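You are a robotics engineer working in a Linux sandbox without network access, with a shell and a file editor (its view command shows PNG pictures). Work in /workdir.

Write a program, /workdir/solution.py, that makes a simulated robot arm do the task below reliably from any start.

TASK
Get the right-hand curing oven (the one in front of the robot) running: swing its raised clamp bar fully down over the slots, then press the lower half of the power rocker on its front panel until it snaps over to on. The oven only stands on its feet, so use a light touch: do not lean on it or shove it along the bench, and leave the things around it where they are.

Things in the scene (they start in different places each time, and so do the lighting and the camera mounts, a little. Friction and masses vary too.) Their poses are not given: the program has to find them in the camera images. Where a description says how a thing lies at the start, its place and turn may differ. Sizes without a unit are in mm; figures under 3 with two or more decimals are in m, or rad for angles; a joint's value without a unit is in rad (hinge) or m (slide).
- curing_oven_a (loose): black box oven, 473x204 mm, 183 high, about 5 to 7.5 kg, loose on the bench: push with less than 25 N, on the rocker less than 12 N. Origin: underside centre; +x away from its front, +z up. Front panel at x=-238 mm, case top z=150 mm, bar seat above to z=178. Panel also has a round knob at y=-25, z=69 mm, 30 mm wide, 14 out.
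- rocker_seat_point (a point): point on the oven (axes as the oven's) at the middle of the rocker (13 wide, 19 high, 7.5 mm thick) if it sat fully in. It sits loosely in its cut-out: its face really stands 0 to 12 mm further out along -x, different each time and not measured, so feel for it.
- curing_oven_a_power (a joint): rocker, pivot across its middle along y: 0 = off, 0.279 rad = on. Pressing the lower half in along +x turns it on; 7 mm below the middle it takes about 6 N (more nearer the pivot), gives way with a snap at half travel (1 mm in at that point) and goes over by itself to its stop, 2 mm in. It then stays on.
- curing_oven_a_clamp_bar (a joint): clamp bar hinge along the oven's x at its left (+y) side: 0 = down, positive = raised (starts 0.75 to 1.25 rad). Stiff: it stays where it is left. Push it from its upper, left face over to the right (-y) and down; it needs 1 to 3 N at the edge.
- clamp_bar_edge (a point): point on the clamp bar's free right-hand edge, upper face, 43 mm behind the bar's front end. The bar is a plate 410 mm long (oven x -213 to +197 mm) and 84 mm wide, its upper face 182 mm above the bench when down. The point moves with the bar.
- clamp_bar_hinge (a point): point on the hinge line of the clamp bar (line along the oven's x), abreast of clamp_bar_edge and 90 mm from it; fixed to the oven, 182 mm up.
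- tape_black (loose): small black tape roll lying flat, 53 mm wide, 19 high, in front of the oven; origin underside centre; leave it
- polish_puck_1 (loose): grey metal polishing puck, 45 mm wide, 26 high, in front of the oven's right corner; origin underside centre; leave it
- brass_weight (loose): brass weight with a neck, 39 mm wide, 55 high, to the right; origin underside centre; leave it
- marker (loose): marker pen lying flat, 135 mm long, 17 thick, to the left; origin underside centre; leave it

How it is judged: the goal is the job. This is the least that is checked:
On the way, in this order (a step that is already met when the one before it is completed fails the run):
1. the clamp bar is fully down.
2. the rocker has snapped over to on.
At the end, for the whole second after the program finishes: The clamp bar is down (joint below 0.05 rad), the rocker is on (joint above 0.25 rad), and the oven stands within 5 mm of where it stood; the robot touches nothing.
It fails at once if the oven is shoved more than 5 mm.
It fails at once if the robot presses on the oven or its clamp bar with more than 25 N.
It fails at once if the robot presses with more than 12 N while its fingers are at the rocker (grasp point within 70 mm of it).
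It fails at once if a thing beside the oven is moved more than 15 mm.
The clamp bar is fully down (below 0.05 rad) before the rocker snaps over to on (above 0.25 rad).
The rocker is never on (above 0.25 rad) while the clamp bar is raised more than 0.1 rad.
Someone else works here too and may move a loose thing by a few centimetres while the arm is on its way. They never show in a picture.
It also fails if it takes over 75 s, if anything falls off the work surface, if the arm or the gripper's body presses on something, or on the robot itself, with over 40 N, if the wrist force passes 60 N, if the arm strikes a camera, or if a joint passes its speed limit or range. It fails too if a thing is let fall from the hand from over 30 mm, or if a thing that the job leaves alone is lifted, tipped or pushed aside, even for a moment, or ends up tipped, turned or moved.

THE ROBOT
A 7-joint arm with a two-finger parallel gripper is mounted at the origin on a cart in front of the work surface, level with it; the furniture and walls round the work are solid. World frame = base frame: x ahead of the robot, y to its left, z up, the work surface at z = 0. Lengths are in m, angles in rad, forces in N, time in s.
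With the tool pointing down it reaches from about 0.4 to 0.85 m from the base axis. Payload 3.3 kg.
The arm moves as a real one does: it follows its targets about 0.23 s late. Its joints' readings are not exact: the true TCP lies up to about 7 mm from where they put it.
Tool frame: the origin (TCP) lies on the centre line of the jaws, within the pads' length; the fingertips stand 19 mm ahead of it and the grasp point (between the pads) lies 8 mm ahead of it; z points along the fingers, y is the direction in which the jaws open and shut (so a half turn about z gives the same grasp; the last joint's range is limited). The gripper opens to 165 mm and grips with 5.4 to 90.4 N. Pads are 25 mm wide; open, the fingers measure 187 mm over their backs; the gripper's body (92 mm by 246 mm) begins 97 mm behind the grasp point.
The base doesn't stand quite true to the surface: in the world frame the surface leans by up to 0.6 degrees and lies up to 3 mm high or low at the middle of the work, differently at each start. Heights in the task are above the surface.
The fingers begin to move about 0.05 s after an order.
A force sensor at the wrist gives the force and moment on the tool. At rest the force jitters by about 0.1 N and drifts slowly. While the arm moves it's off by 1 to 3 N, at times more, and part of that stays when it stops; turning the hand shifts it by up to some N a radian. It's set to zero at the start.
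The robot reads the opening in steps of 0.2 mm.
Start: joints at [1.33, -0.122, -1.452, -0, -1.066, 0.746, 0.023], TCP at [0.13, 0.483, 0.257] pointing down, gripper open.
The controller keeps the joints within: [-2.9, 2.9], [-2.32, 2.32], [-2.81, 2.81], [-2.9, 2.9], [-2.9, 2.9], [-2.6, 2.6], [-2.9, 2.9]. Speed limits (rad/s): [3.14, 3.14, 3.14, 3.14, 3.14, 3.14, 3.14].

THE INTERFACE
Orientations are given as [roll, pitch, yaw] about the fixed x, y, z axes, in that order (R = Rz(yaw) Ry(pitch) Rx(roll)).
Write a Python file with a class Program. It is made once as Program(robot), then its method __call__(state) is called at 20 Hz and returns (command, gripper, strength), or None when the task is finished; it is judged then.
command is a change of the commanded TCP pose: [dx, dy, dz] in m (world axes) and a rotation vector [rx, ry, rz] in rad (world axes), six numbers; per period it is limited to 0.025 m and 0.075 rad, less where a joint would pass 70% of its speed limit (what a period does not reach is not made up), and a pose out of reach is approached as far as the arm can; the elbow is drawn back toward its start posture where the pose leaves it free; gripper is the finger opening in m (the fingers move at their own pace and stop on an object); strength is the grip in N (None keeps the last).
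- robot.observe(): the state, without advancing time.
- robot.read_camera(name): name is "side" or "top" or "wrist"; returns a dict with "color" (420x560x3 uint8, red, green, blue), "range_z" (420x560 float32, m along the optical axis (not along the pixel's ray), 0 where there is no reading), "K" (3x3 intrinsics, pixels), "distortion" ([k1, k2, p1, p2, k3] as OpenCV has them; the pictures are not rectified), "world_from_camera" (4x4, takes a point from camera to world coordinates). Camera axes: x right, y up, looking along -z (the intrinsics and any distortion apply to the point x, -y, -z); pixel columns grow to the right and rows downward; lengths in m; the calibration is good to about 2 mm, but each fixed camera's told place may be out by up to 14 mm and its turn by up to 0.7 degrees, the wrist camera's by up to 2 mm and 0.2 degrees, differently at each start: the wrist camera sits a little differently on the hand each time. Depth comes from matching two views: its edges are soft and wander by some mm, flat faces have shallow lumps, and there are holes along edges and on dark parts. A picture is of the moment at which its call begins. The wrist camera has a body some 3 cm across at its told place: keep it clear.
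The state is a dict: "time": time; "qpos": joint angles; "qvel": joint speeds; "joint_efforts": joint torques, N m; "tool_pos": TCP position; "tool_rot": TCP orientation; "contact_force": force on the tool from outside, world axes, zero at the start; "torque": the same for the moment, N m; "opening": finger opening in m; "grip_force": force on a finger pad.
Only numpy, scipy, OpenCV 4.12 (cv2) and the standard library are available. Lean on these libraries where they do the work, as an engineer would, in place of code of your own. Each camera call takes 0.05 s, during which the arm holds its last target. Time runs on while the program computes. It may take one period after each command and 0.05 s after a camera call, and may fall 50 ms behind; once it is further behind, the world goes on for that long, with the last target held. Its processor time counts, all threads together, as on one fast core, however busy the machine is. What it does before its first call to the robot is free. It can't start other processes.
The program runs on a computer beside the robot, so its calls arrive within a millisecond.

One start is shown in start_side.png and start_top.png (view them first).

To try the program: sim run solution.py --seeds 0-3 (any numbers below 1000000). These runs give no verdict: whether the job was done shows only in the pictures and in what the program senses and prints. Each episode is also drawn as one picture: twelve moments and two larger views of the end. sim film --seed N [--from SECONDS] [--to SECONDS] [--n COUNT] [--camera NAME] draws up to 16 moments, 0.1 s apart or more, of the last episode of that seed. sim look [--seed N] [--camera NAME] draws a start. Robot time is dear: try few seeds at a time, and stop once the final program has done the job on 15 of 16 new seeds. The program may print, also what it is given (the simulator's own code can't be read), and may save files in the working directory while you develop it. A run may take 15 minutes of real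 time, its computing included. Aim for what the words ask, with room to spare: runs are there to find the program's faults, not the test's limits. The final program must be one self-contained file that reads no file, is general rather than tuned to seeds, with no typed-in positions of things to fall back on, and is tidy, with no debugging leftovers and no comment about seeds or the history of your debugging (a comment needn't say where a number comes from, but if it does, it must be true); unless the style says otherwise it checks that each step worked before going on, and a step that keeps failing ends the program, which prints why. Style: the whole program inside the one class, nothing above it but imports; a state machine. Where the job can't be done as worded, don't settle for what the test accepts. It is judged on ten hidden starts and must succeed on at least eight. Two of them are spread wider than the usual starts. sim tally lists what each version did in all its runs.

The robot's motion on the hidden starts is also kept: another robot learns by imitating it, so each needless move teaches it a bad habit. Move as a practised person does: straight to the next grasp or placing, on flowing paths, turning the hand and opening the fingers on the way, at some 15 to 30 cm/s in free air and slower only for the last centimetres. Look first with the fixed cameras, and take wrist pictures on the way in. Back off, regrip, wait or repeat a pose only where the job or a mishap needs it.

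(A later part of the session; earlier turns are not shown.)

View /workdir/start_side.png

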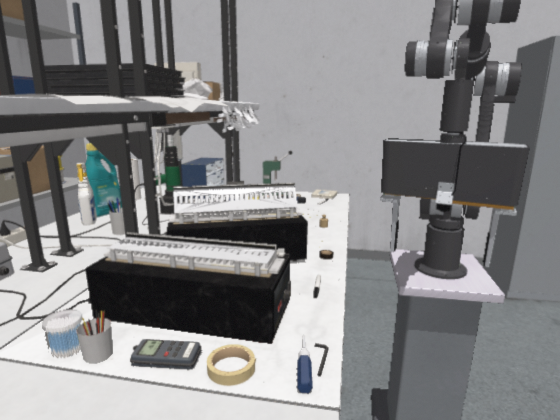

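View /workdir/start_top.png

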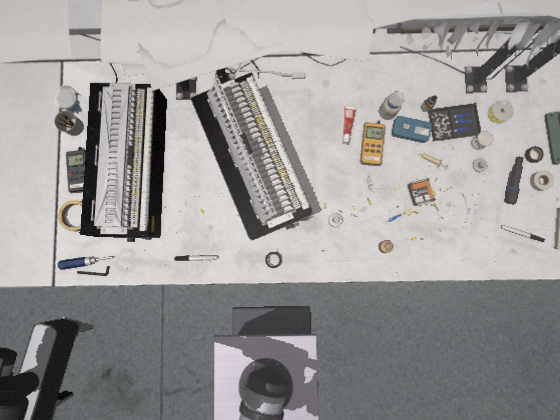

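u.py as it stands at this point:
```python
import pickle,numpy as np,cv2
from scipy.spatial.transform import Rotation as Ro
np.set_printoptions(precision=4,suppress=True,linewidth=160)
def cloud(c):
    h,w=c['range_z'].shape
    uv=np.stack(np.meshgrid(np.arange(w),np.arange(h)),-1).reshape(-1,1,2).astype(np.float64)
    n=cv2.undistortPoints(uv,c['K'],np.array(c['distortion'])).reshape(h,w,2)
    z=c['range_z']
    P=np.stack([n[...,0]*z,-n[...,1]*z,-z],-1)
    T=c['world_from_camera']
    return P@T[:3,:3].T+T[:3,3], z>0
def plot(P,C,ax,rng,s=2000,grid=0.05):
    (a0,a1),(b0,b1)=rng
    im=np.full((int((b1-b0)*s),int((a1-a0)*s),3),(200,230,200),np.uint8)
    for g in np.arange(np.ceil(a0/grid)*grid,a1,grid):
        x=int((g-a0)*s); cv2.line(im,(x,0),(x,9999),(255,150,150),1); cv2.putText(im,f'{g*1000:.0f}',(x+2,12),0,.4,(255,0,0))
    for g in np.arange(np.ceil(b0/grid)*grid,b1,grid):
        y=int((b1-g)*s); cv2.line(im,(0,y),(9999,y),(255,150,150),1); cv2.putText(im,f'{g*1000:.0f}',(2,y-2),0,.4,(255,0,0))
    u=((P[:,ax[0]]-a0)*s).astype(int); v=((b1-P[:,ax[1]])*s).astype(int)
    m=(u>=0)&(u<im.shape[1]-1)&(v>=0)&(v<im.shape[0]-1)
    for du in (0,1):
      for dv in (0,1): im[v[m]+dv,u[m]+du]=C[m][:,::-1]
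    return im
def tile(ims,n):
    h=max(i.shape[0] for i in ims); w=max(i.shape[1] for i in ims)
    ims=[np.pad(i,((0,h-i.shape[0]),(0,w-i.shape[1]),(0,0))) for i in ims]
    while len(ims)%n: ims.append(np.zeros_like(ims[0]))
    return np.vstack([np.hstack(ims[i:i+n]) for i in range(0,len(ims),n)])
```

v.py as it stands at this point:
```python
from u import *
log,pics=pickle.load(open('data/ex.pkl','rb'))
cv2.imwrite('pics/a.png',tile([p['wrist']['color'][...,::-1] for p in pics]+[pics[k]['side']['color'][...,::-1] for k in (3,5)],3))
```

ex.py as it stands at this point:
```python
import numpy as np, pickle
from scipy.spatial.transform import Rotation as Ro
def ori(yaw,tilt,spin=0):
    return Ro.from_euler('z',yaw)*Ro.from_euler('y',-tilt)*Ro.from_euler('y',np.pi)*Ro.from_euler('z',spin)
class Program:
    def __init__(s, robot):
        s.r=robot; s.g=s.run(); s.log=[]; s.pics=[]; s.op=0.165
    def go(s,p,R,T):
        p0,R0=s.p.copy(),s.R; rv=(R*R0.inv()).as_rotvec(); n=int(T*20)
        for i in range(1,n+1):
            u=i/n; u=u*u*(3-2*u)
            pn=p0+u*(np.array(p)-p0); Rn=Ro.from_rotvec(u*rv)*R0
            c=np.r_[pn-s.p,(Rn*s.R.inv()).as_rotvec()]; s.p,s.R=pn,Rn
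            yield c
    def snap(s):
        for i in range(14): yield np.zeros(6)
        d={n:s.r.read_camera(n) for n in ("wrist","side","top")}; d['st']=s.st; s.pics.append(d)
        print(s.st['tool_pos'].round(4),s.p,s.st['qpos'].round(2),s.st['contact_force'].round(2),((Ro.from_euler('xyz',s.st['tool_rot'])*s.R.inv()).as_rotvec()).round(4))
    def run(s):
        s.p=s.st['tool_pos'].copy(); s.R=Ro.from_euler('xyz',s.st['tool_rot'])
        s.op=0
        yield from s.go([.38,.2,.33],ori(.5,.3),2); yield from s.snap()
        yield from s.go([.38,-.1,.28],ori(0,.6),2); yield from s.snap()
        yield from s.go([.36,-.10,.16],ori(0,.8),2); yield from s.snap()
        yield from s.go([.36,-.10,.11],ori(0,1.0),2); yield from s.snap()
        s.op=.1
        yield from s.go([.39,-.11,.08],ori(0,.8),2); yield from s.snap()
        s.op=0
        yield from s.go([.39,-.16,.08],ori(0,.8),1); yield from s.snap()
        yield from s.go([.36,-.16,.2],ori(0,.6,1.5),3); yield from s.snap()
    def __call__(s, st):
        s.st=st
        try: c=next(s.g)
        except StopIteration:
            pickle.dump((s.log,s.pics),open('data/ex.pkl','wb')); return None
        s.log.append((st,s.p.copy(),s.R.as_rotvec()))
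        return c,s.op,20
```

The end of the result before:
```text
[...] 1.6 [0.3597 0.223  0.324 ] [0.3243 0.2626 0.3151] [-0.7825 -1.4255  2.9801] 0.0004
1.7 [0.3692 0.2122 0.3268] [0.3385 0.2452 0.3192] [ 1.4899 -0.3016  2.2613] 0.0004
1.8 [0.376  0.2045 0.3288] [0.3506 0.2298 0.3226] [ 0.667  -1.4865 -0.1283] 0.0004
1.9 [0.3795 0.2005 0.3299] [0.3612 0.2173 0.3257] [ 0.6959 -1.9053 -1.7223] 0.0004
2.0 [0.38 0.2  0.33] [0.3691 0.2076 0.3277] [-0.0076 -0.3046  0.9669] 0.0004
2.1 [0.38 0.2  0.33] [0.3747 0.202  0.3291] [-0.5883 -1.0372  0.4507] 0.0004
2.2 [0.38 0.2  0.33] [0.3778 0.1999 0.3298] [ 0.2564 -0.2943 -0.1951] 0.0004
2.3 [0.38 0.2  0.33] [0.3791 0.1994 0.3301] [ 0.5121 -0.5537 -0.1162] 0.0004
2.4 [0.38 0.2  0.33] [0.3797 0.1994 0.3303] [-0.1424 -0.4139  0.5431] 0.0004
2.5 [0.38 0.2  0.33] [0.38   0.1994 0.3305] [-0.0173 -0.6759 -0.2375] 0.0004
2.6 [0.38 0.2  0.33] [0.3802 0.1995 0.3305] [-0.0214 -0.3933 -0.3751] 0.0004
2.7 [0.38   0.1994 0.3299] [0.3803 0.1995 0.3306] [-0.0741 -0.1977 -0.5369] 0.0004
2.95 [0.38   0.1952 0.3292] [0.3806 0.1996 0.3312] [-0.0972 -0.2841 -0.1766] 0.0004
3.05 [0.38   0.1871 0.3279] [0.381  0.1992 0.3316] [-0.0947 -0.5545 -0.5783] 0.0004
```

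```bash
cd /workdir; cat > v.py <<'E'
from u import *
for k in range(8):
    d=pickle.load(open(f'data/s{k}.pkl','rb'))
    st=d['st'];R=Ro.from_euler('xyz',st['tool_rot']).as_matrix();T=d['wrist']['world_from_camera']
    g=cv2.cvtColor(d['wrist']['color'],cv2.COLOR_RGB2GRAY)
    m=(g[170:310,240:400]<50).astype(np.uint8);n,l,s,c=cv2.connectedComponentsWithStats(m)
    print(R.T@(T[:3,3]-st['tool_pos']),Ro.from_matrix(R.T@T[:3,:3]).as_euler('xyz'),d['wrist']['K'][[0,0,1],[0,2,2]],d['wrist']['distortion'][0],[(c[i]+[240,170]).round(1).tolist() for i in range(n) if 30<s[i,4]<120])
log,pics=pickle.load(open('data/ex.pkl','rb'))
ims=[]
for p in [pics[i] for i in(1,3,5)]:
    P,m=cloud(p['wrist']);Q=P[m];C=p['wrist']['color'][m]
    C=(255*(C/255.)**.6).astype(np.uint8)
    k=(Q[:,2]<.29)&(Q[:,0]>.4)&(Q[:,0]<.6)
    o=np.argsort(Q[k][:,2])
    ims+=[plot(Q[k][o],C[k][o],(0,1),((.35,.65),(-.25,.05)),2000,.02),plot(Q[k],C[k],(0,2),((.35,.65),(-.02,.28)),2000,.02),plot(Q[k],C[k],(1,2),((-.25,.05),(-.02,.28)),2000,.02)]
cv2.imwrite('pics/a.png',tile(ims,3))
E
python3 v.py
```

View /workdir/pics/a.png

```text
[-0.078   0.0065 -0.1892] [ 2.8992 -0.0014 -1.5711] [356.3881 283.4667 208.2403] -0.0733894829537256 [[279.3, 214.6], [348.9, 214.8], [246.3, 247.2], [248.5, 262.7], [279.0, 286.1], [351.1, 285.7], [393.6, 304.4], [263.4, 306.9]]
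[-0.078   0.0065 -0.1892] [ 2.8992 -0.0014 -1.5712] [356.3881 283.4667 208.2403] -0.0733894829537256 [[279.6, 219.8], [348.4, 220.0], [279.5, 290.2], [350.6, 290.4]]
[-0.078   0.0065 -0.1892] [ 2.8992 -0.0014 -1.5711] [356.3881 283.4667 208.2403] -0.0733894829537256 [[272.7, 217.9], [272.5, 288.6], [343.7, 288.2], [390.5, 307.5], [257.2, 307.7]]
[-0.078   0.0065 -0.1891] [ 2.8991 -0.0014 -1.5711] [356.3881 283.4667 208.2403] -0.0733894829537256 [[281.6, 219.3], [350.8, 219.2], [248.0, 246.4], [281.7, 290.3], [353.2, 290.0], [391.4, 304.7]]
[-0.078   0.0065 -0.1891] [ 2.8992 -0.0014 -1.5711] [356.3881 283.4667 208.2403] -0.0733894829537256 [[281.3, 207.5], [349.5, 207.7], [247.8, 245.1], [280.8, 277.3], [351.9, 277.5]]
[-0.078   0.0065 -0.1892] [ 2.8992 -0.0014 -1.5711] [356.3881 283.4667 208.2403] -0.0733894829537256 [[281.2, 216.1], [351.5, 216.0], [247.6, 248.7], [281.1, 287.9], [354.1, 287.7], [390.8, 306.1], [266.1, 307.8]]
[-0.078   0.0065 -0.1892] [ 2.8992 -0.0014 -1.5711] [356.3881 283.4667 208.2403] -0.0733894829537256 [[260.7, 304.3], [392.1, 306.9]]
[-0.078   0.0065 -0.1892] [ 2.8992 -0.0014 -1.5712] [356.3881 283.4667 208.2403] -0.0733894829537256 [[345.0, 214.8], [275.5, 214.7], [347.4, 285.2], [275.3, 285.5], [393.5, 304.2], [259.5, 306.6]]
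```

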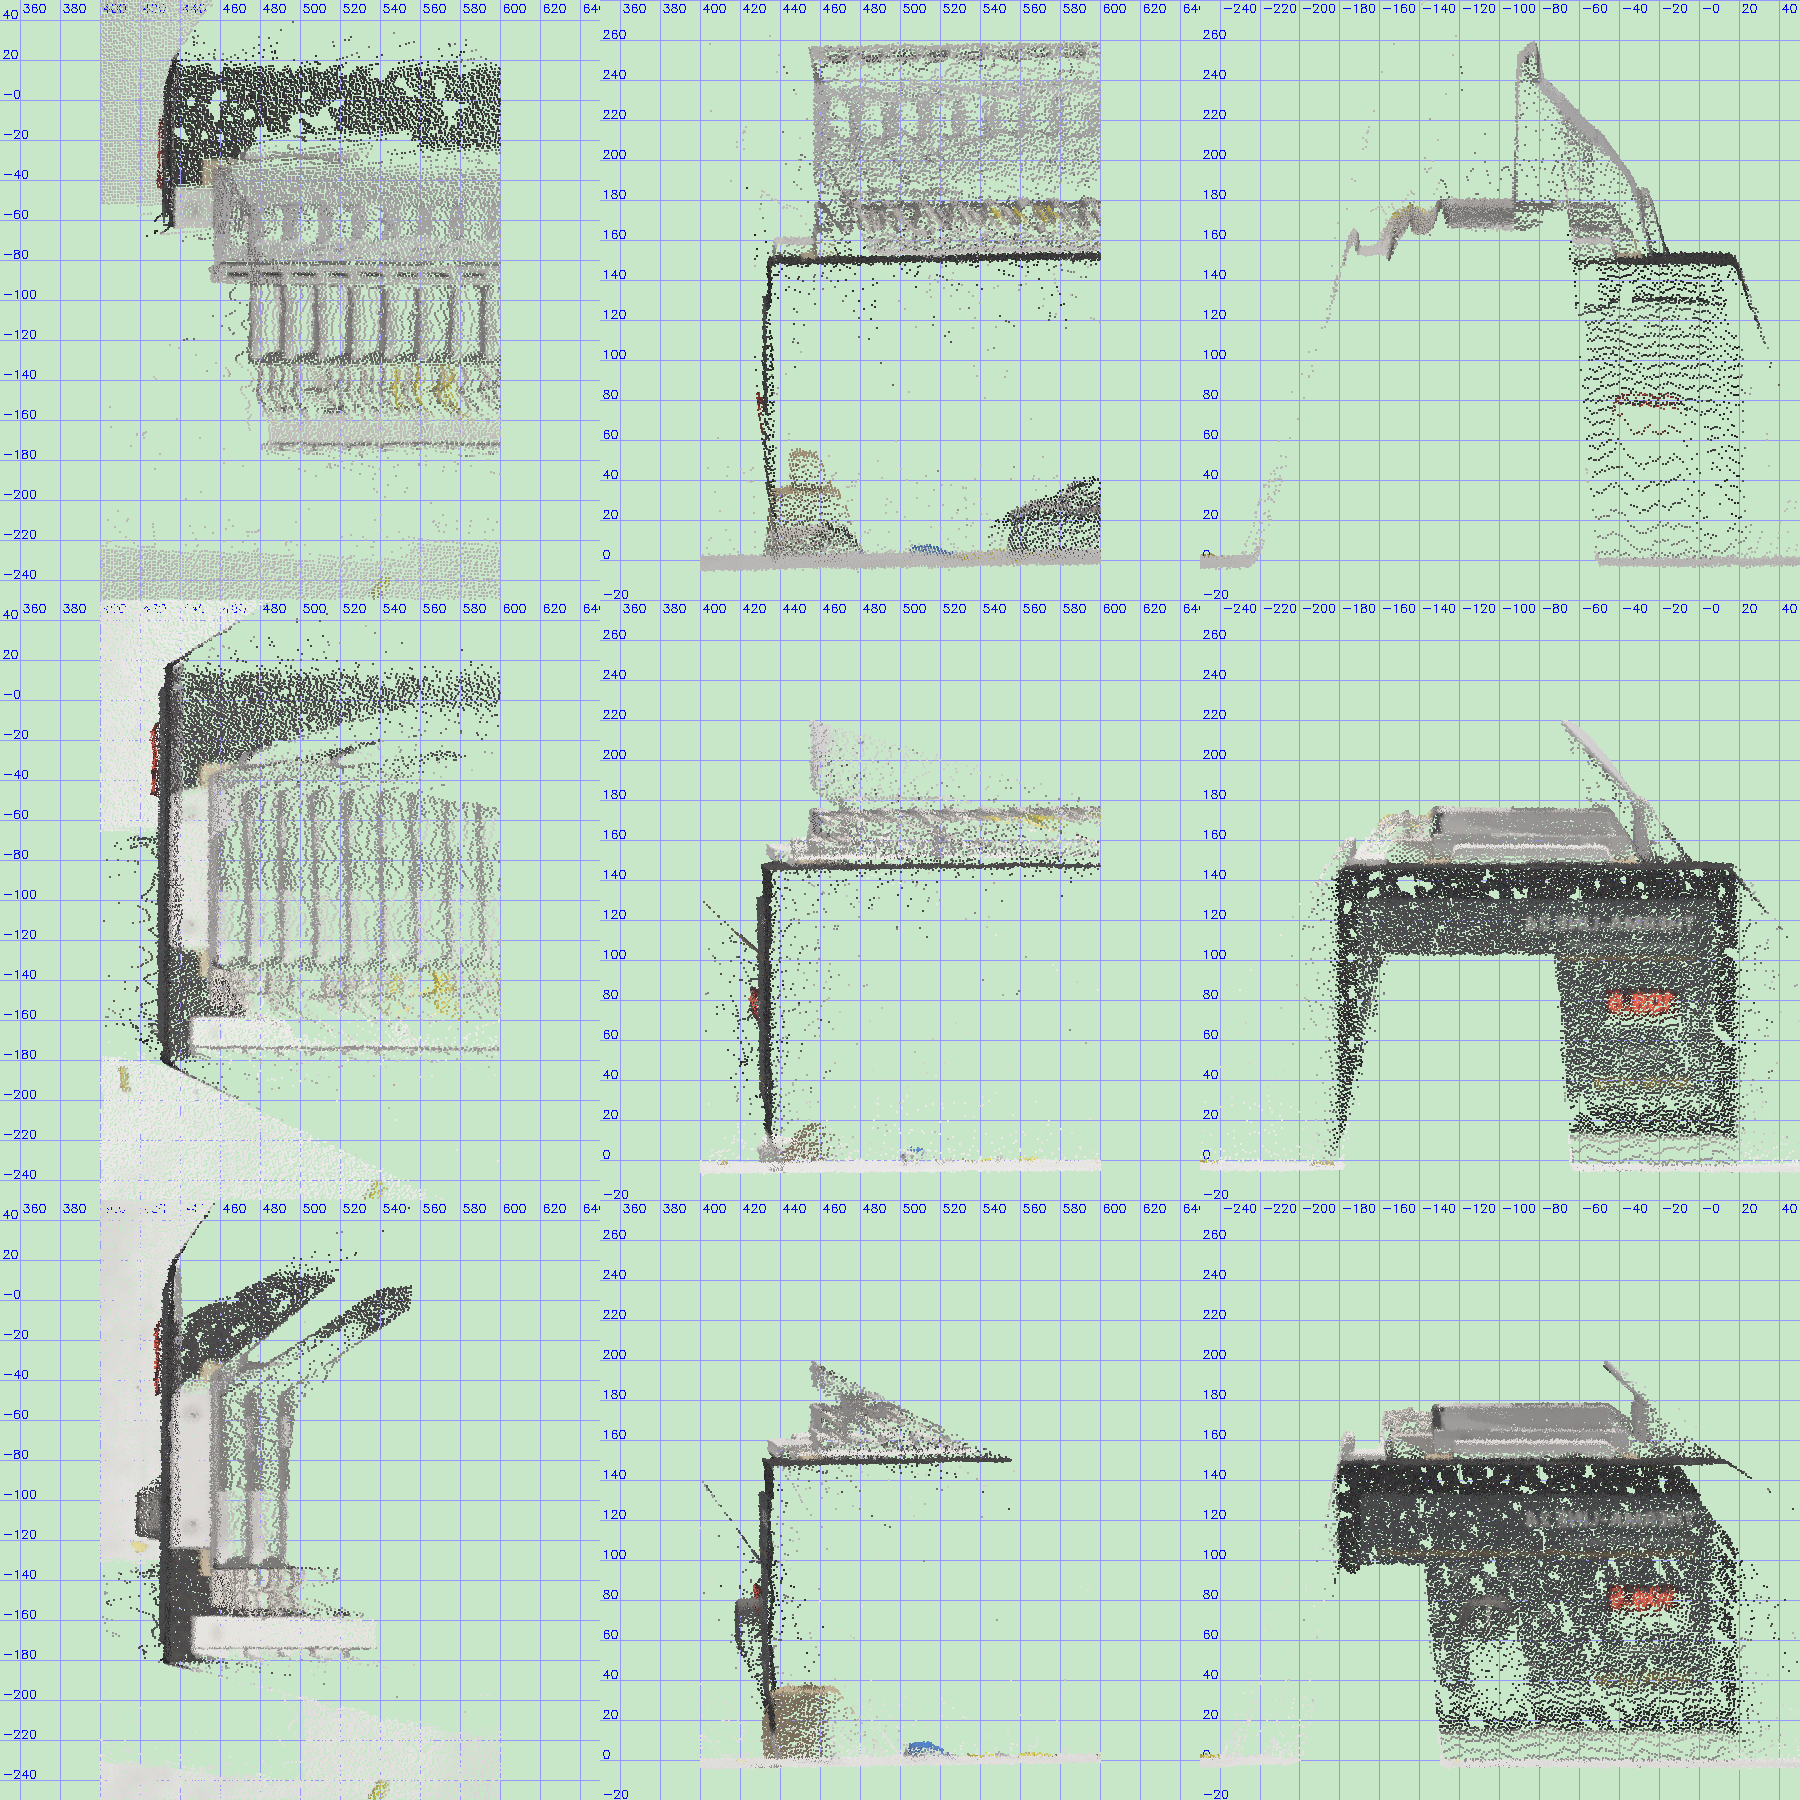

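```bash
cd /workdir; python3 - <<'E'
s=open('ex.py').read()
a=s.index("        yield from s.go([.38,.2,.33]"); b=s.index("    def __call__")
new='''        t=.45
        R=ori(0,t); c=R.apply([.0125,-.008,.019])
        def arc(a,r=.06): return np.array([.50,-.031-r*np.cos(a),.182+r*np.sin(a)])-c
        yield from s.go([.42,.1,.29],ori(.2,.45),2.2); yield from s.snap()
        yield from s.go(arc(1.2),R,1.2); yield from s.snap()
        for a in np.arange(1.2,.1,-.025):
            pn=arc(a); d=pn-s.p; s.p=pn; yield np.r_[d,0,0,0]
        for i in range(80):
            if s.st['contact_force'][2]>7: break
            s.p=s.p+[0,0,-.0004]; yield np.array([0,0,-.0004,0,0,0])
        for i in range(10): yield np.zeros(6)
        yield from s.go(s.p+[0,0,.03],R,.6); yield from s.snap()
        R=ori(0,.6)
        yield from s.go([.37,-.08,.2],R,1); yield from s.snap()
        yield from s.go([.37,-.08,.12],R,1); yield from s.snap()
        yield from s.go([.35,-.155,.09],R,1); yield from s.snap()
        yield from s.go([.37,-.20,.09],R,1); yield from s.snap()
        s.op=.06
        yield from s.go([.38,-.21,.08],ori(0,.8),1); yield from s.snap()
'''
open('ex.py','w').write(s[:a]+new+s[b:])
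E
sim run ex.py --seeds 3; cat > v.py <<'E'
from u import *
log,pics=pickle.load(open('data/ex.pkl','rb'))
cv2.imwrite('pics/a.png',tile([p['wrist']['color'][...,::-1] for p in pics]+[pics[k]['side']['color'][...,::-1] for k in (5,)],3))
for st,p,r in log:
    if 5<st['time']<10.5: print(round(st['time'],2),p,st['tool_pos'],st['contact_force'].round(1),st['torque'].round(2))
E
python3 v.py
```

View /workdir/pics/a.png

```text
seed 3: ran (21.05 s)
  peaks (forces smoothed over 0.04 s; joint_speed as a share of its limit): {'wrist_N': 12.8, 'joint_speed': 0.26}
  printed:
    [0.4206 0.0997 0.2914] [0.42 0.1  0.29] [ 0.32 -0.75 -1.89 -0.05 -1.14  0.41  0.11] [-0.02 -0.46 -0.1 ] [-0.0016 -0.0017  0.0004]
    [ 0.5038 -0.0449  0.2619] [ 0.50299124 -0.04474147  0.26046791] [-0.11 -0.57 -1.86  0.05 -1.02  0.38 -0.11] [-0.47 -0.33  0.06] [-0.0019 -0.0018  0.0006]
    [ 0.5037 -0.0832  0.2332] [ 0.50299124 -0.08253186  0.23202605] [-0.23 -0.55 -1.91  0.1  -1.    0.35 -0.23] [-0.16 -0.68 -0.14] [-0.0019 -0.0012 -0.0003]
    [ 0.3708 -0.0804  0.2014] [ 0.37 -0.08  0.2 ] [-0.61 -1.13 -2.26  0.33 -1.24  0.26 -0.54] [-0.24 -0.69 -0.01] [-0.0023 -0.0014  0.0001]
    [ 0.3708 -0.0805  0.1211] [ 0.37 -0.08  0.12] [-0.61 -1.18 -2.43  0.34 -1.25  0.14 -0.59] [-0.61 -0.28  0.38] [-0.0022 -0.0018 -0.0002]
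    [ 0.3504 -0.1545  0.0896] [ 0.35  -0.155  0.09 ] [-1.06 -1.05 -2.46  0.52 -1.21  0.23 -1.05] [-0.28 -0.42 -0.21] [0.0006 0.0001 0.0003]
    [ 0.3708 -0.201   0.0915] [ 0.37 -0.2   0.09] [-1.08 -0.84 -2.38  0.54 -1.1   0.22 -1.13] [ 0.25 -0.68  0.05] [-0.0026 -0.0018 -0.0011]
    [ 0.3807 -0.2095  0.0803] [ 0.38 -0.21  0.08] [-1.38 -0.88 -2.53  0.8  -1.14  0.24 -1.5 ] [ 0.03 -0.71  0.25] [-0.0002 -0.001  -0.    ]
seed 3 drawn, picture: /workdir/pics/film_10_3.png
1 run
5.15 [ 0.503  -0.0461  0.2599] [ 0.504  -0.0451  0.2619] [-0.1 -0.4 -0.2] [-0.    0.68  0.01]
5.2 [ 0.503  -0.0475  0.2593] [ 0.504  -0.0451  0.2619] [-0.1 -0.5 -0.2] [0.02 0.7  0.01]
5.25 [ 0.503  -0.0489  0.2587] [ 0.504  -0.0451  0.2619] [-0.1 -0.6 -0.1] [-0.    0.7  -0.01]
5.3 [ 0.503  -0.0502  0.258 ] [ 0.5041 -0.0451  0.2619] [-0.1 -0.5 -0.3] [0.01 0.67 0.  ]
5.35 [ 0.503  -0.0515  0.2573] [ 0.5042 -0.0451  0.2619] [ 0.2 -0.3 -0. ] [-0.02  0.69  0.  ]
5.4 [ 0.503  -0.0529  0.2566] [ 0.5043 -0.0452  0.2619] [0.1 1.2 0.3] [0.12 0.68 0.07]
5.45 [ 0.503  -0.0541  0.2558] [ 0.5044 -0.0466  0.2619] [ 0.3 -0.6  0.4] [-0.01  0.7   0.01]
5.5 [ 0.503  -0.0554  0.255 ] [ 0.5045 -0.0481  0.2619] [-0.4 -0.6 -0.1] [-0.01  0.7   0.01]
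5.55 [ 0.503  -0.0567  0.2542] [ 0.5046 -0.0496  0.2616] [ 0.7 -0.8 -0.4] [-0.01  0.65  0.01]
5.6 [ 0.503  -0.0579  0.2534] [ 0.5046 -0.0511  0.2608] [ 0.1 -0.4  0.2] [-0.    0.67 -0.  ]
5.65 [ 0.503  -0.0591  0.2525] [ 0.5044 -0.0525  0.2597] [ 0.3 -0.4  0.7] [-0.02  0.7   0.01]
5.7 [ 0.503  -0.0603  0.2515] [ 0.5042 -0.0539  0.2586] [-0.5  0.2  0.6] [0.   0.7  0.01]
5.75 [ 0.503  -0.0615  0.2506] [ 0.5041 -0.0553  0.2574] [ 0.3 -0.1  0.5] [-0.01  0.67 -0.  ]
5.8 [ 0.503  -0.0626  0.2496] [ 0.504  -0.0566  0.2564] [-0.1 -0.6 -0.4] [-0.01  0.68 -0.01]
5.85 [ 0.503  -0.0637  0.2486] [ 0.5039 -0.0579  0.2553] [-0.2 -0.5  0. ] [-0.01  0.68 -0.01]
5.9 [ 0.503  -0.0648  0.2476] [ 0.5039 -0.0592  0.2543] [-1.  -0.1 -0. ] [-0.    0.69  0.01]
5.95 [ 0.503  -0.0659  0.2465] [ 0.5038 -0.0604  0.2533] [ 0.1 -0.4  0.2] [ 0.01  0.69 -0.  ]
6.0 [ 0.503  -0.0669  0.2454] [ 0.5038 -0.0616  0.2523] [-0.9 -0.6 -0.3] [-0.01  0.68  0.01]
6.05 [ 0.503  -0.0679  0.2443] [ 0.5038 -0.0626  0.2513] [-0.9  0.2  2. ] [0.27 0.61 0.14]
6.1 [ 0.503  -0.0689  0.2432] [ 0.504  -0.0633  0.2506] [-0.8  0.8  2.4] [0.34 0.68 0.15]
6.15 [ 0.503  -0.0698  0.242 ] [ 0.504  -0.0643  0.2497] [-1.2  0.9  1.8] [0.35 0.69 0.16]
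6.2 [ 0.503  -0.0708  0.2409] [ 0.504  -0.0653  0.2486] [-1.1  0.6  2.2] [0.38 0.67 0.17]
6.25 [ 0.503  -0.0717  0.2397] [ 0.504  -0.0664  0.2474] [-1.2  1.7  2.2] [0.37 0.67 0.17]
6.3 [ 0.503  -0.0725  0.2384] [ 0.504  -0.0674  0.2462] [-0.8  1.5  2. ] [0.4  0.62 0.18]
6.35 [ 0.503  -0.0734  0.2372] [ 0.504  -0.0685  0.245 ] [-0.5  2.3  1.2] [0.42 0.62 0.19]
6.4 [ 0.503  -0.0742  0.2359] [ 0.504  -0.0694  0.2438] [0.2 2.2 0.9] [0.45 0.59 0.19]
6.45 [ 0.503  -0.0749  0.2346] [ 0.504  -0.0704  0.2426] [-0.   1.4  1.5] [0.48 0.57 0.2 ]
6.5 [ 0.503  -0.0757  0.2333] [ 0.504  -0.0713  0.2413] [-0.3  1.7  1.6] [0.49 0.55 0.22]
6.55 [ 0.503  -0.0764  0.232 ] [ 0.504  -0.0722  0.2401] [-0.2  2.   1.1] [0.52 0.55 0.24]
6.6 [ 0.503  -0.077   0.2306] [ 0.504  -0.073   0.2388] [0.3 2.  2.3] [0.55 0.52 0.26]
6.65 [ 0.503  -0.0777  0.2293] [ 0.504  -0.0738  0.2375] [0.5 2.8 0.8] [0.58 0.49 0.26]
6.7 [ 0.503  -0.0783  0.2279] [ 0.504  -0.0746  0.2363] [0.1 2.8 1.1] [0.6  0.48 0.28]
6.75 [ 0.503  -0.0788  0.2265] [ 0.504  -0.0754  0.2349] [1.  2.9 1.5] [0.64 0.47 0.28]
6.8 [ 0.503  -0.0794  0.2251] [ 0.504  -0.0761  0.2337] [0.6 2.2 0.9] [0.64 0.46 0.28]
6.85 [ 0.503  -0.0799  0.2237] [ 0.504  -0.0769  0.2323] [0.3 2.4 0.7] [0.63 0.45 0.29]
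6.9 [ 0.503  -0.0803  0.2223] [ 0.5039 -0.0775  0.231 ] [0.7 2.3 0.7] [0.65 0.43 0.27]
6.95 [ 0.503  -0.0807  0.2208] [ 0.5039 -0.0782  0.2297] [0.4 2.7 0.9] [0.63 0.44 0.27]
7.0 [ 0.503  -0.0811  0.2194] [ 0.5039 -0.0789  0.2283] [1.1 2.1 1.3] [0.63 0.44 0.28]
7.05 [ 0.503  -0.0815  0.2179] [ 0.5039 -0.0794  0.2269] [1.  2.2 1.6] [0.61 0.43 0.26]
7.1 [ 0.503  -0.0818  0.2165] [ 0.5039 -0.08    0.2255] [1.1 2.5 1.4] [0.58 0.41 0.27]
7.15 [ 0.503  -0.0821  0.215 ] [ 0.5039 -0.0805  0.2241] [1.3 2.2 0.6] [0.57 0.4  0.26]
7.2 [ 0.503  -0.0823  0.2135] [ 0.5039 -0.081   0.2227] [0.5 1.9 1.4] [0.58 0.39 0.27]
7.25 [ 0.503  -0.0825  0.212 ] [ 0.5039 -0.0814  0.2213] [0.9 2.1 1.5] [0.56 0.37 0.26]
7.3 [ 0.503  -0.0825  0.2116] [ 0.504  -0.0818  0.2198] [0.7 1.7 1.4] [0.55 0.37 0.25]
7.35 [ 0.503  -0.0825  0.2112] [ 0.504  -0.0821  0.2184] [0.3 1.9 1.8] [0.54 0.38 0.26]
7.4 [ 0.503  -0.0825  0.2108] [ 0.504  -0.0824  0.217 ] [0.5 1.7 1.1] [0.51 0.36 0.23]
7.45 [ 0.503  -0.0825  0.2104] [ 0.504  -0.0827  0.2157] [0.7 1.8 1.8] [0.46 0.34 0.22]
7.5 [ 0.503  -0.0825  0.21  ] [ 0.504  -0.0829  0.2147] [1.4 1.5 1.6] [0.46 0.33 0.23]
7.55 [ 0.503  -0.0825  0.2096] [ 0.5039 -0.083   0.2139] [1.1 1.3 1.2] [0.44 0.33 0.21]
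7.6 [ 0.503  -0.0825  0.2092] [ 0.504  -0.0831  0.2133] [0.8 1.1 1.9] [0.41 0.32 0.21]
7.65 [ 0.503  -0.0825  0.2088] [ 0.504  -0.0832  0.2127] [0.7 1.  1.8] [0.39 0.3  0.17]
7.7 [ 0.503  -0.0825  0.2084] [ 0.504  -0.0832  0.2122] [0.8 0.9 1.7] [0.37 0.31 0.17]
7.75 [ 0.503  -0.0825  0.208 ] [ 0.504  -0.0832  0.2117] [0.8 1.  1.8] [0.34 0.31 0.16]
7.8 [ 0.503  -0.0825  0.2076] [ 0.504  -0.0833  0.2113] [0.7 0.2 1.9] [0.32 0.29 0.16]
7.85 [ 0.503  -0.0825  0.2072] [ 0.504  -0.0833  0.2108] [0.9 0.3 1.9] [0.27 0.28 0.15]
7.9 [ 0.503  -0.0825  0.2068] [ 0.504  -0.0833  0.2104] [0.6 0.5 2.4] [0.25 0.26 0.14]
7.95 [ 0.503  -0.0825  0.2064] [ 0.504  -0.0833  0.21  ] [0.8 0.5 2.1] [0.23 0.25 0.12]
8.0 [ 0.503  -0.0825  0.206 ] [ 0.504  -0.0833  0.2095] [0.8 0.3 2. ] [0.18 0.26 0.09]
8.05 [ 0.503  -0.0825  0.2056] [ 0.504  -0.0833  0.2091] [1.2 0.  2. ] [0.17 0.28 0.08]
8.1 [ 0.503  -0.0825  0.2052] [ 0.504  -0.0833  0.2087] [1.2 0.1 1.9] [0.15 0.24 0.08]
8.15 [ 0.503  -0.0825  0.2048] [ 0.504  -0.0833  0.2083] [ 1.1 -0.1  2. ] [0.11 0.23 0.05]
8.2 [ 0.503  -0.0825  0.2044] [ 0.504  -0.0833  0.2079] [ 0.9 -0.4  1.8] [0.07 0.22 0.07]
8.25 [ 0.503  -0.0825  0.204 ] [ 0.504  -0.0833  0.2075] [ 1.  -0.1  1.8] [0.03 0.21 0.04]
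8.3 [ 0.503  -0.0825  0.2036] [ 0.504  -0.0833  0.207 ] [ 0.9 -0.3  2.5] [0.   0.2  0.03]
8.35 [ 0.503  -0.0825  0.2032] [ 0.504  -0.0833  0.2066] [ 1.5 -0.7  2.2] [-0.01  0.19  0.01]
8.4 [ 0.503  -0.0825  0.2028] [ 0.504  -0.0833  0.2062] [ 1.  -1.2  2.5] [-0.05  0.21  0.02]
8.45 [ 0.503  -0.0825  0.2024] [ 0.504  -0.0833  0.2058] [ 1.1 -1.   2.4] [-0.05  0.2  -0.03]
8.5 [ 0.503  -0.0825  0.202 ] [ 0.504  -0.0834  0.2057] [-0.7 -0.8  5.7] [-0.03  0.27 -0.02]
8.55 [ 0.503  -0.0825  0.202 ] [ 0.5041 -0.0834  0.2056] [-1.7 -0.6  7.6] [0.04 0.35 0.03]
8.6 [ 0.503  -0.0825  0.202 ] [ 0.5041 -0.0834  0.2055] [-2.6 -0.2  9.2] [0.05 0.39 0.03]
8.65 [ 0.503  -0.0825  0.202 ] [ 0.5041 -0.0834  0.2055] [-3.3 -0.1 10.3] [0.1  0.46 0.05]
8.7 [ 0.503  -0.0825  0.202 ] [ 0.5041 -0.0834  0.2054] [-3.8 -0.1 10.8] [0.1  0.5  0.05]
8.75 [ 0.503  -0.0825  0.202 ] [ 0.5041 -0.0834  0.2054] [-4.  -0.1 11.2] [0.1  0.51 0.06]
8.8 [ 0.503  -0.0825  0.202 ] [ 0.5041 -0.0834  0.2054] [-4.3  0.1 11.6] [0.11 0.54 0.08]
8.85 [ 0.503  -0.0825  0.202 ] [ 0.5041 -0.0834  0.2054] [-4.4 -0.1 11.7] [0.13 0.55 0.07]
8.9 [ 0.503  -0.0825  0.202 ] [ 0.5041 -0.0834  0.2054] [-4.4  0.  11.7] [0.14 0.55 0.06]
8.95 [ 0.503  -0.0825  0.202 ] [ 0.5041 -0.0834  0.2054] [-4.7  0.  11.9] [0.13 0.55 0.06]
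9.0 [ 0.503  -0.0825  0.202 ] [ 0.5041 -0.0834  0.2054] [-4.3 -0.  11.8] [0.13 0.55 0.06]
9.05 [ 0.503  -0.0825  0.2026] [ 0.5041 -0.0834  0.2054] [-4.6  0.2 11.8] [0.13 0.55 0.08]
9.1 [ 0.503  -0.0825  0.2042] [ 0.5041 -0.0834  0.2054] [-4.4  0.2 11.9] [0.15 0.56 0.07]
9.15 [ 0.503  -0.0825  0.2067] [ 0.5041 -0.0834  0.2054] [-4.6 -0.  11.8] [0.14 0.55 0.07]
9.2 [ 0.503  -0.0825  0.2098] [ 0.5041 -0.0834  0.2054] [-4.5 -0.  11.6] [0.12 0.57 0.07]
9.25 [ 0.503  -0.0825  0.2133] [ 0.5041 -0.0834  0.2054] [-4.7  0.1 11.8] [0.12 0.55 0.07]
9.3 [ 0.503  -0.0825  0.217 ] [ 0.5041 -0.0834  0.2055] [-2.7 -0.4  8.3] [0.07 0.51 0.03]
9.35 [ 0.503  -0.0825  0.2207] [ 0.5039 -0.0834  0.2059] [ 0.8 -0.9  0.7] [-0.06  0.41 -0.02]
9.4 [ 0.503  -0.0825  0.2242] [ 0.5028 -0.083   0.2065] [-0.8 -0.6 -0.6] [-0.    0.76  0.01]
9.45 [ 0.503  -0.0825  0.2273] [ 0.5021 -0.0828  0.2084] [-1.  -1.  -0.4] [0.01 0.73 0.  ]
9.5 [ 0.503  -0.0825  0.2298] [ 0.5024 -0.0828  0.2117] [ 0.6 -1.8  0.7] [0.   0.68 0.02]
9.55 [ 0.503  -0.0825  0.2314] [ 0.5028 -0.0828  0.2155] [-0.1 -1.3  0.6] [-0.01  0.67  0.02]
9.6 [ 0.503  -0.0825  0.232 ] [ 0.5032 -0.0829  0.2194] [-0.1 -1.   0.8] [-0.    0.65  0.01]
9.65 [ 0.503  -0.0825  0.232 ] [ 0.5035 -0.0829  0.223 ] [-0.5 -0.8  0.3] [0.   0.66 0.01]
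9.7 [ 0.503  -0.0825  0.232 ] [ 0.5037 -0.0829  0.2261] [-0.2 -1.   0.4] [-0.01  0.65 -0.  ]
9.75 [ 0.503  -0.0825  0.232 ] [ 0.5039 -0.083   0.2285] [ 0.6 -0.4  0.9] [-0.01  0.64  0.01]
9.8 [ 0.503  -0.0825  0.232 ] [ 0.5039 -0.083   0.2302] [-0.3 -0.4  0.6] [-0.01  0.66 -0.  ]
9.85 [ 0.503  -0.0825  0.232 ] [ 0.5038 -0.0831  0.2312] [ 0.2 -1.   0.4] [0.   0.67 0.  ]
9.9 [ 0.503  -0.0825  0.232 ] [ 0.5038 -0.0831  0.2319] [ 0.  -0.8  0.4] [-0.02  0.67  0.01]
9.95 [ 0.503  -0.0825  0.232 ] [ 0.5037 -0.0831  0.2323] [-0.  -0.8  0.2] [-0.01  0.68 -0.  ]
10.0 [ 0.503  -0.0825  0.232 ] [ 0.5036 -0.0831  0.2325] [-0.2 -0.7 -0.3] [-0.01  0.68 -0.01]
10.05 [ 0.503  -0.0825  0.232 ] [ 0.5036 -0.0832  0.2327] [-0.  -0.4 -0.2] [-0.02  0.69  0.  ]
10.1 [ 0.503  -0.0825  0.232 ] [ 0.5036 -0.0832  0.2329] [ 0.2 -0.4 -0.1] [-0.    0.68  0.01]
10.15 [ 0.503  -0.0825  0.232 ] [ 0.5036 -0.0832  0.233 ] [-0.  -0.6 -0.2] [-0.    0.7   0.02]
10.2 [ 0.503  -0.0825  0.232 ] [ 0.5036 -0.0832  0.233 ] [-0.2 -0.7  0.1] [0.01 0.69 0.  ]
10.25 [ 0.503  -0.0825  0.232 ] [ 0.5036 -0.0832  0.2331] [-0.1 -0.7 -0.2] [-0.02  0.67 -0.  ]
10.3 [ 0.503  -0.0825  0.232 ] [ 0.5037 -0.0832  0.2331] [-0.1 -0.8  0. ] [-0.01  0.68 -0.  ]
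10.35 [ 0.502  -0.0825  0.2318] [ 0.5037 -0.0832  0.2332] [-0.2 -0.7 -0.1] [-0.01  0.67  0.02]
```

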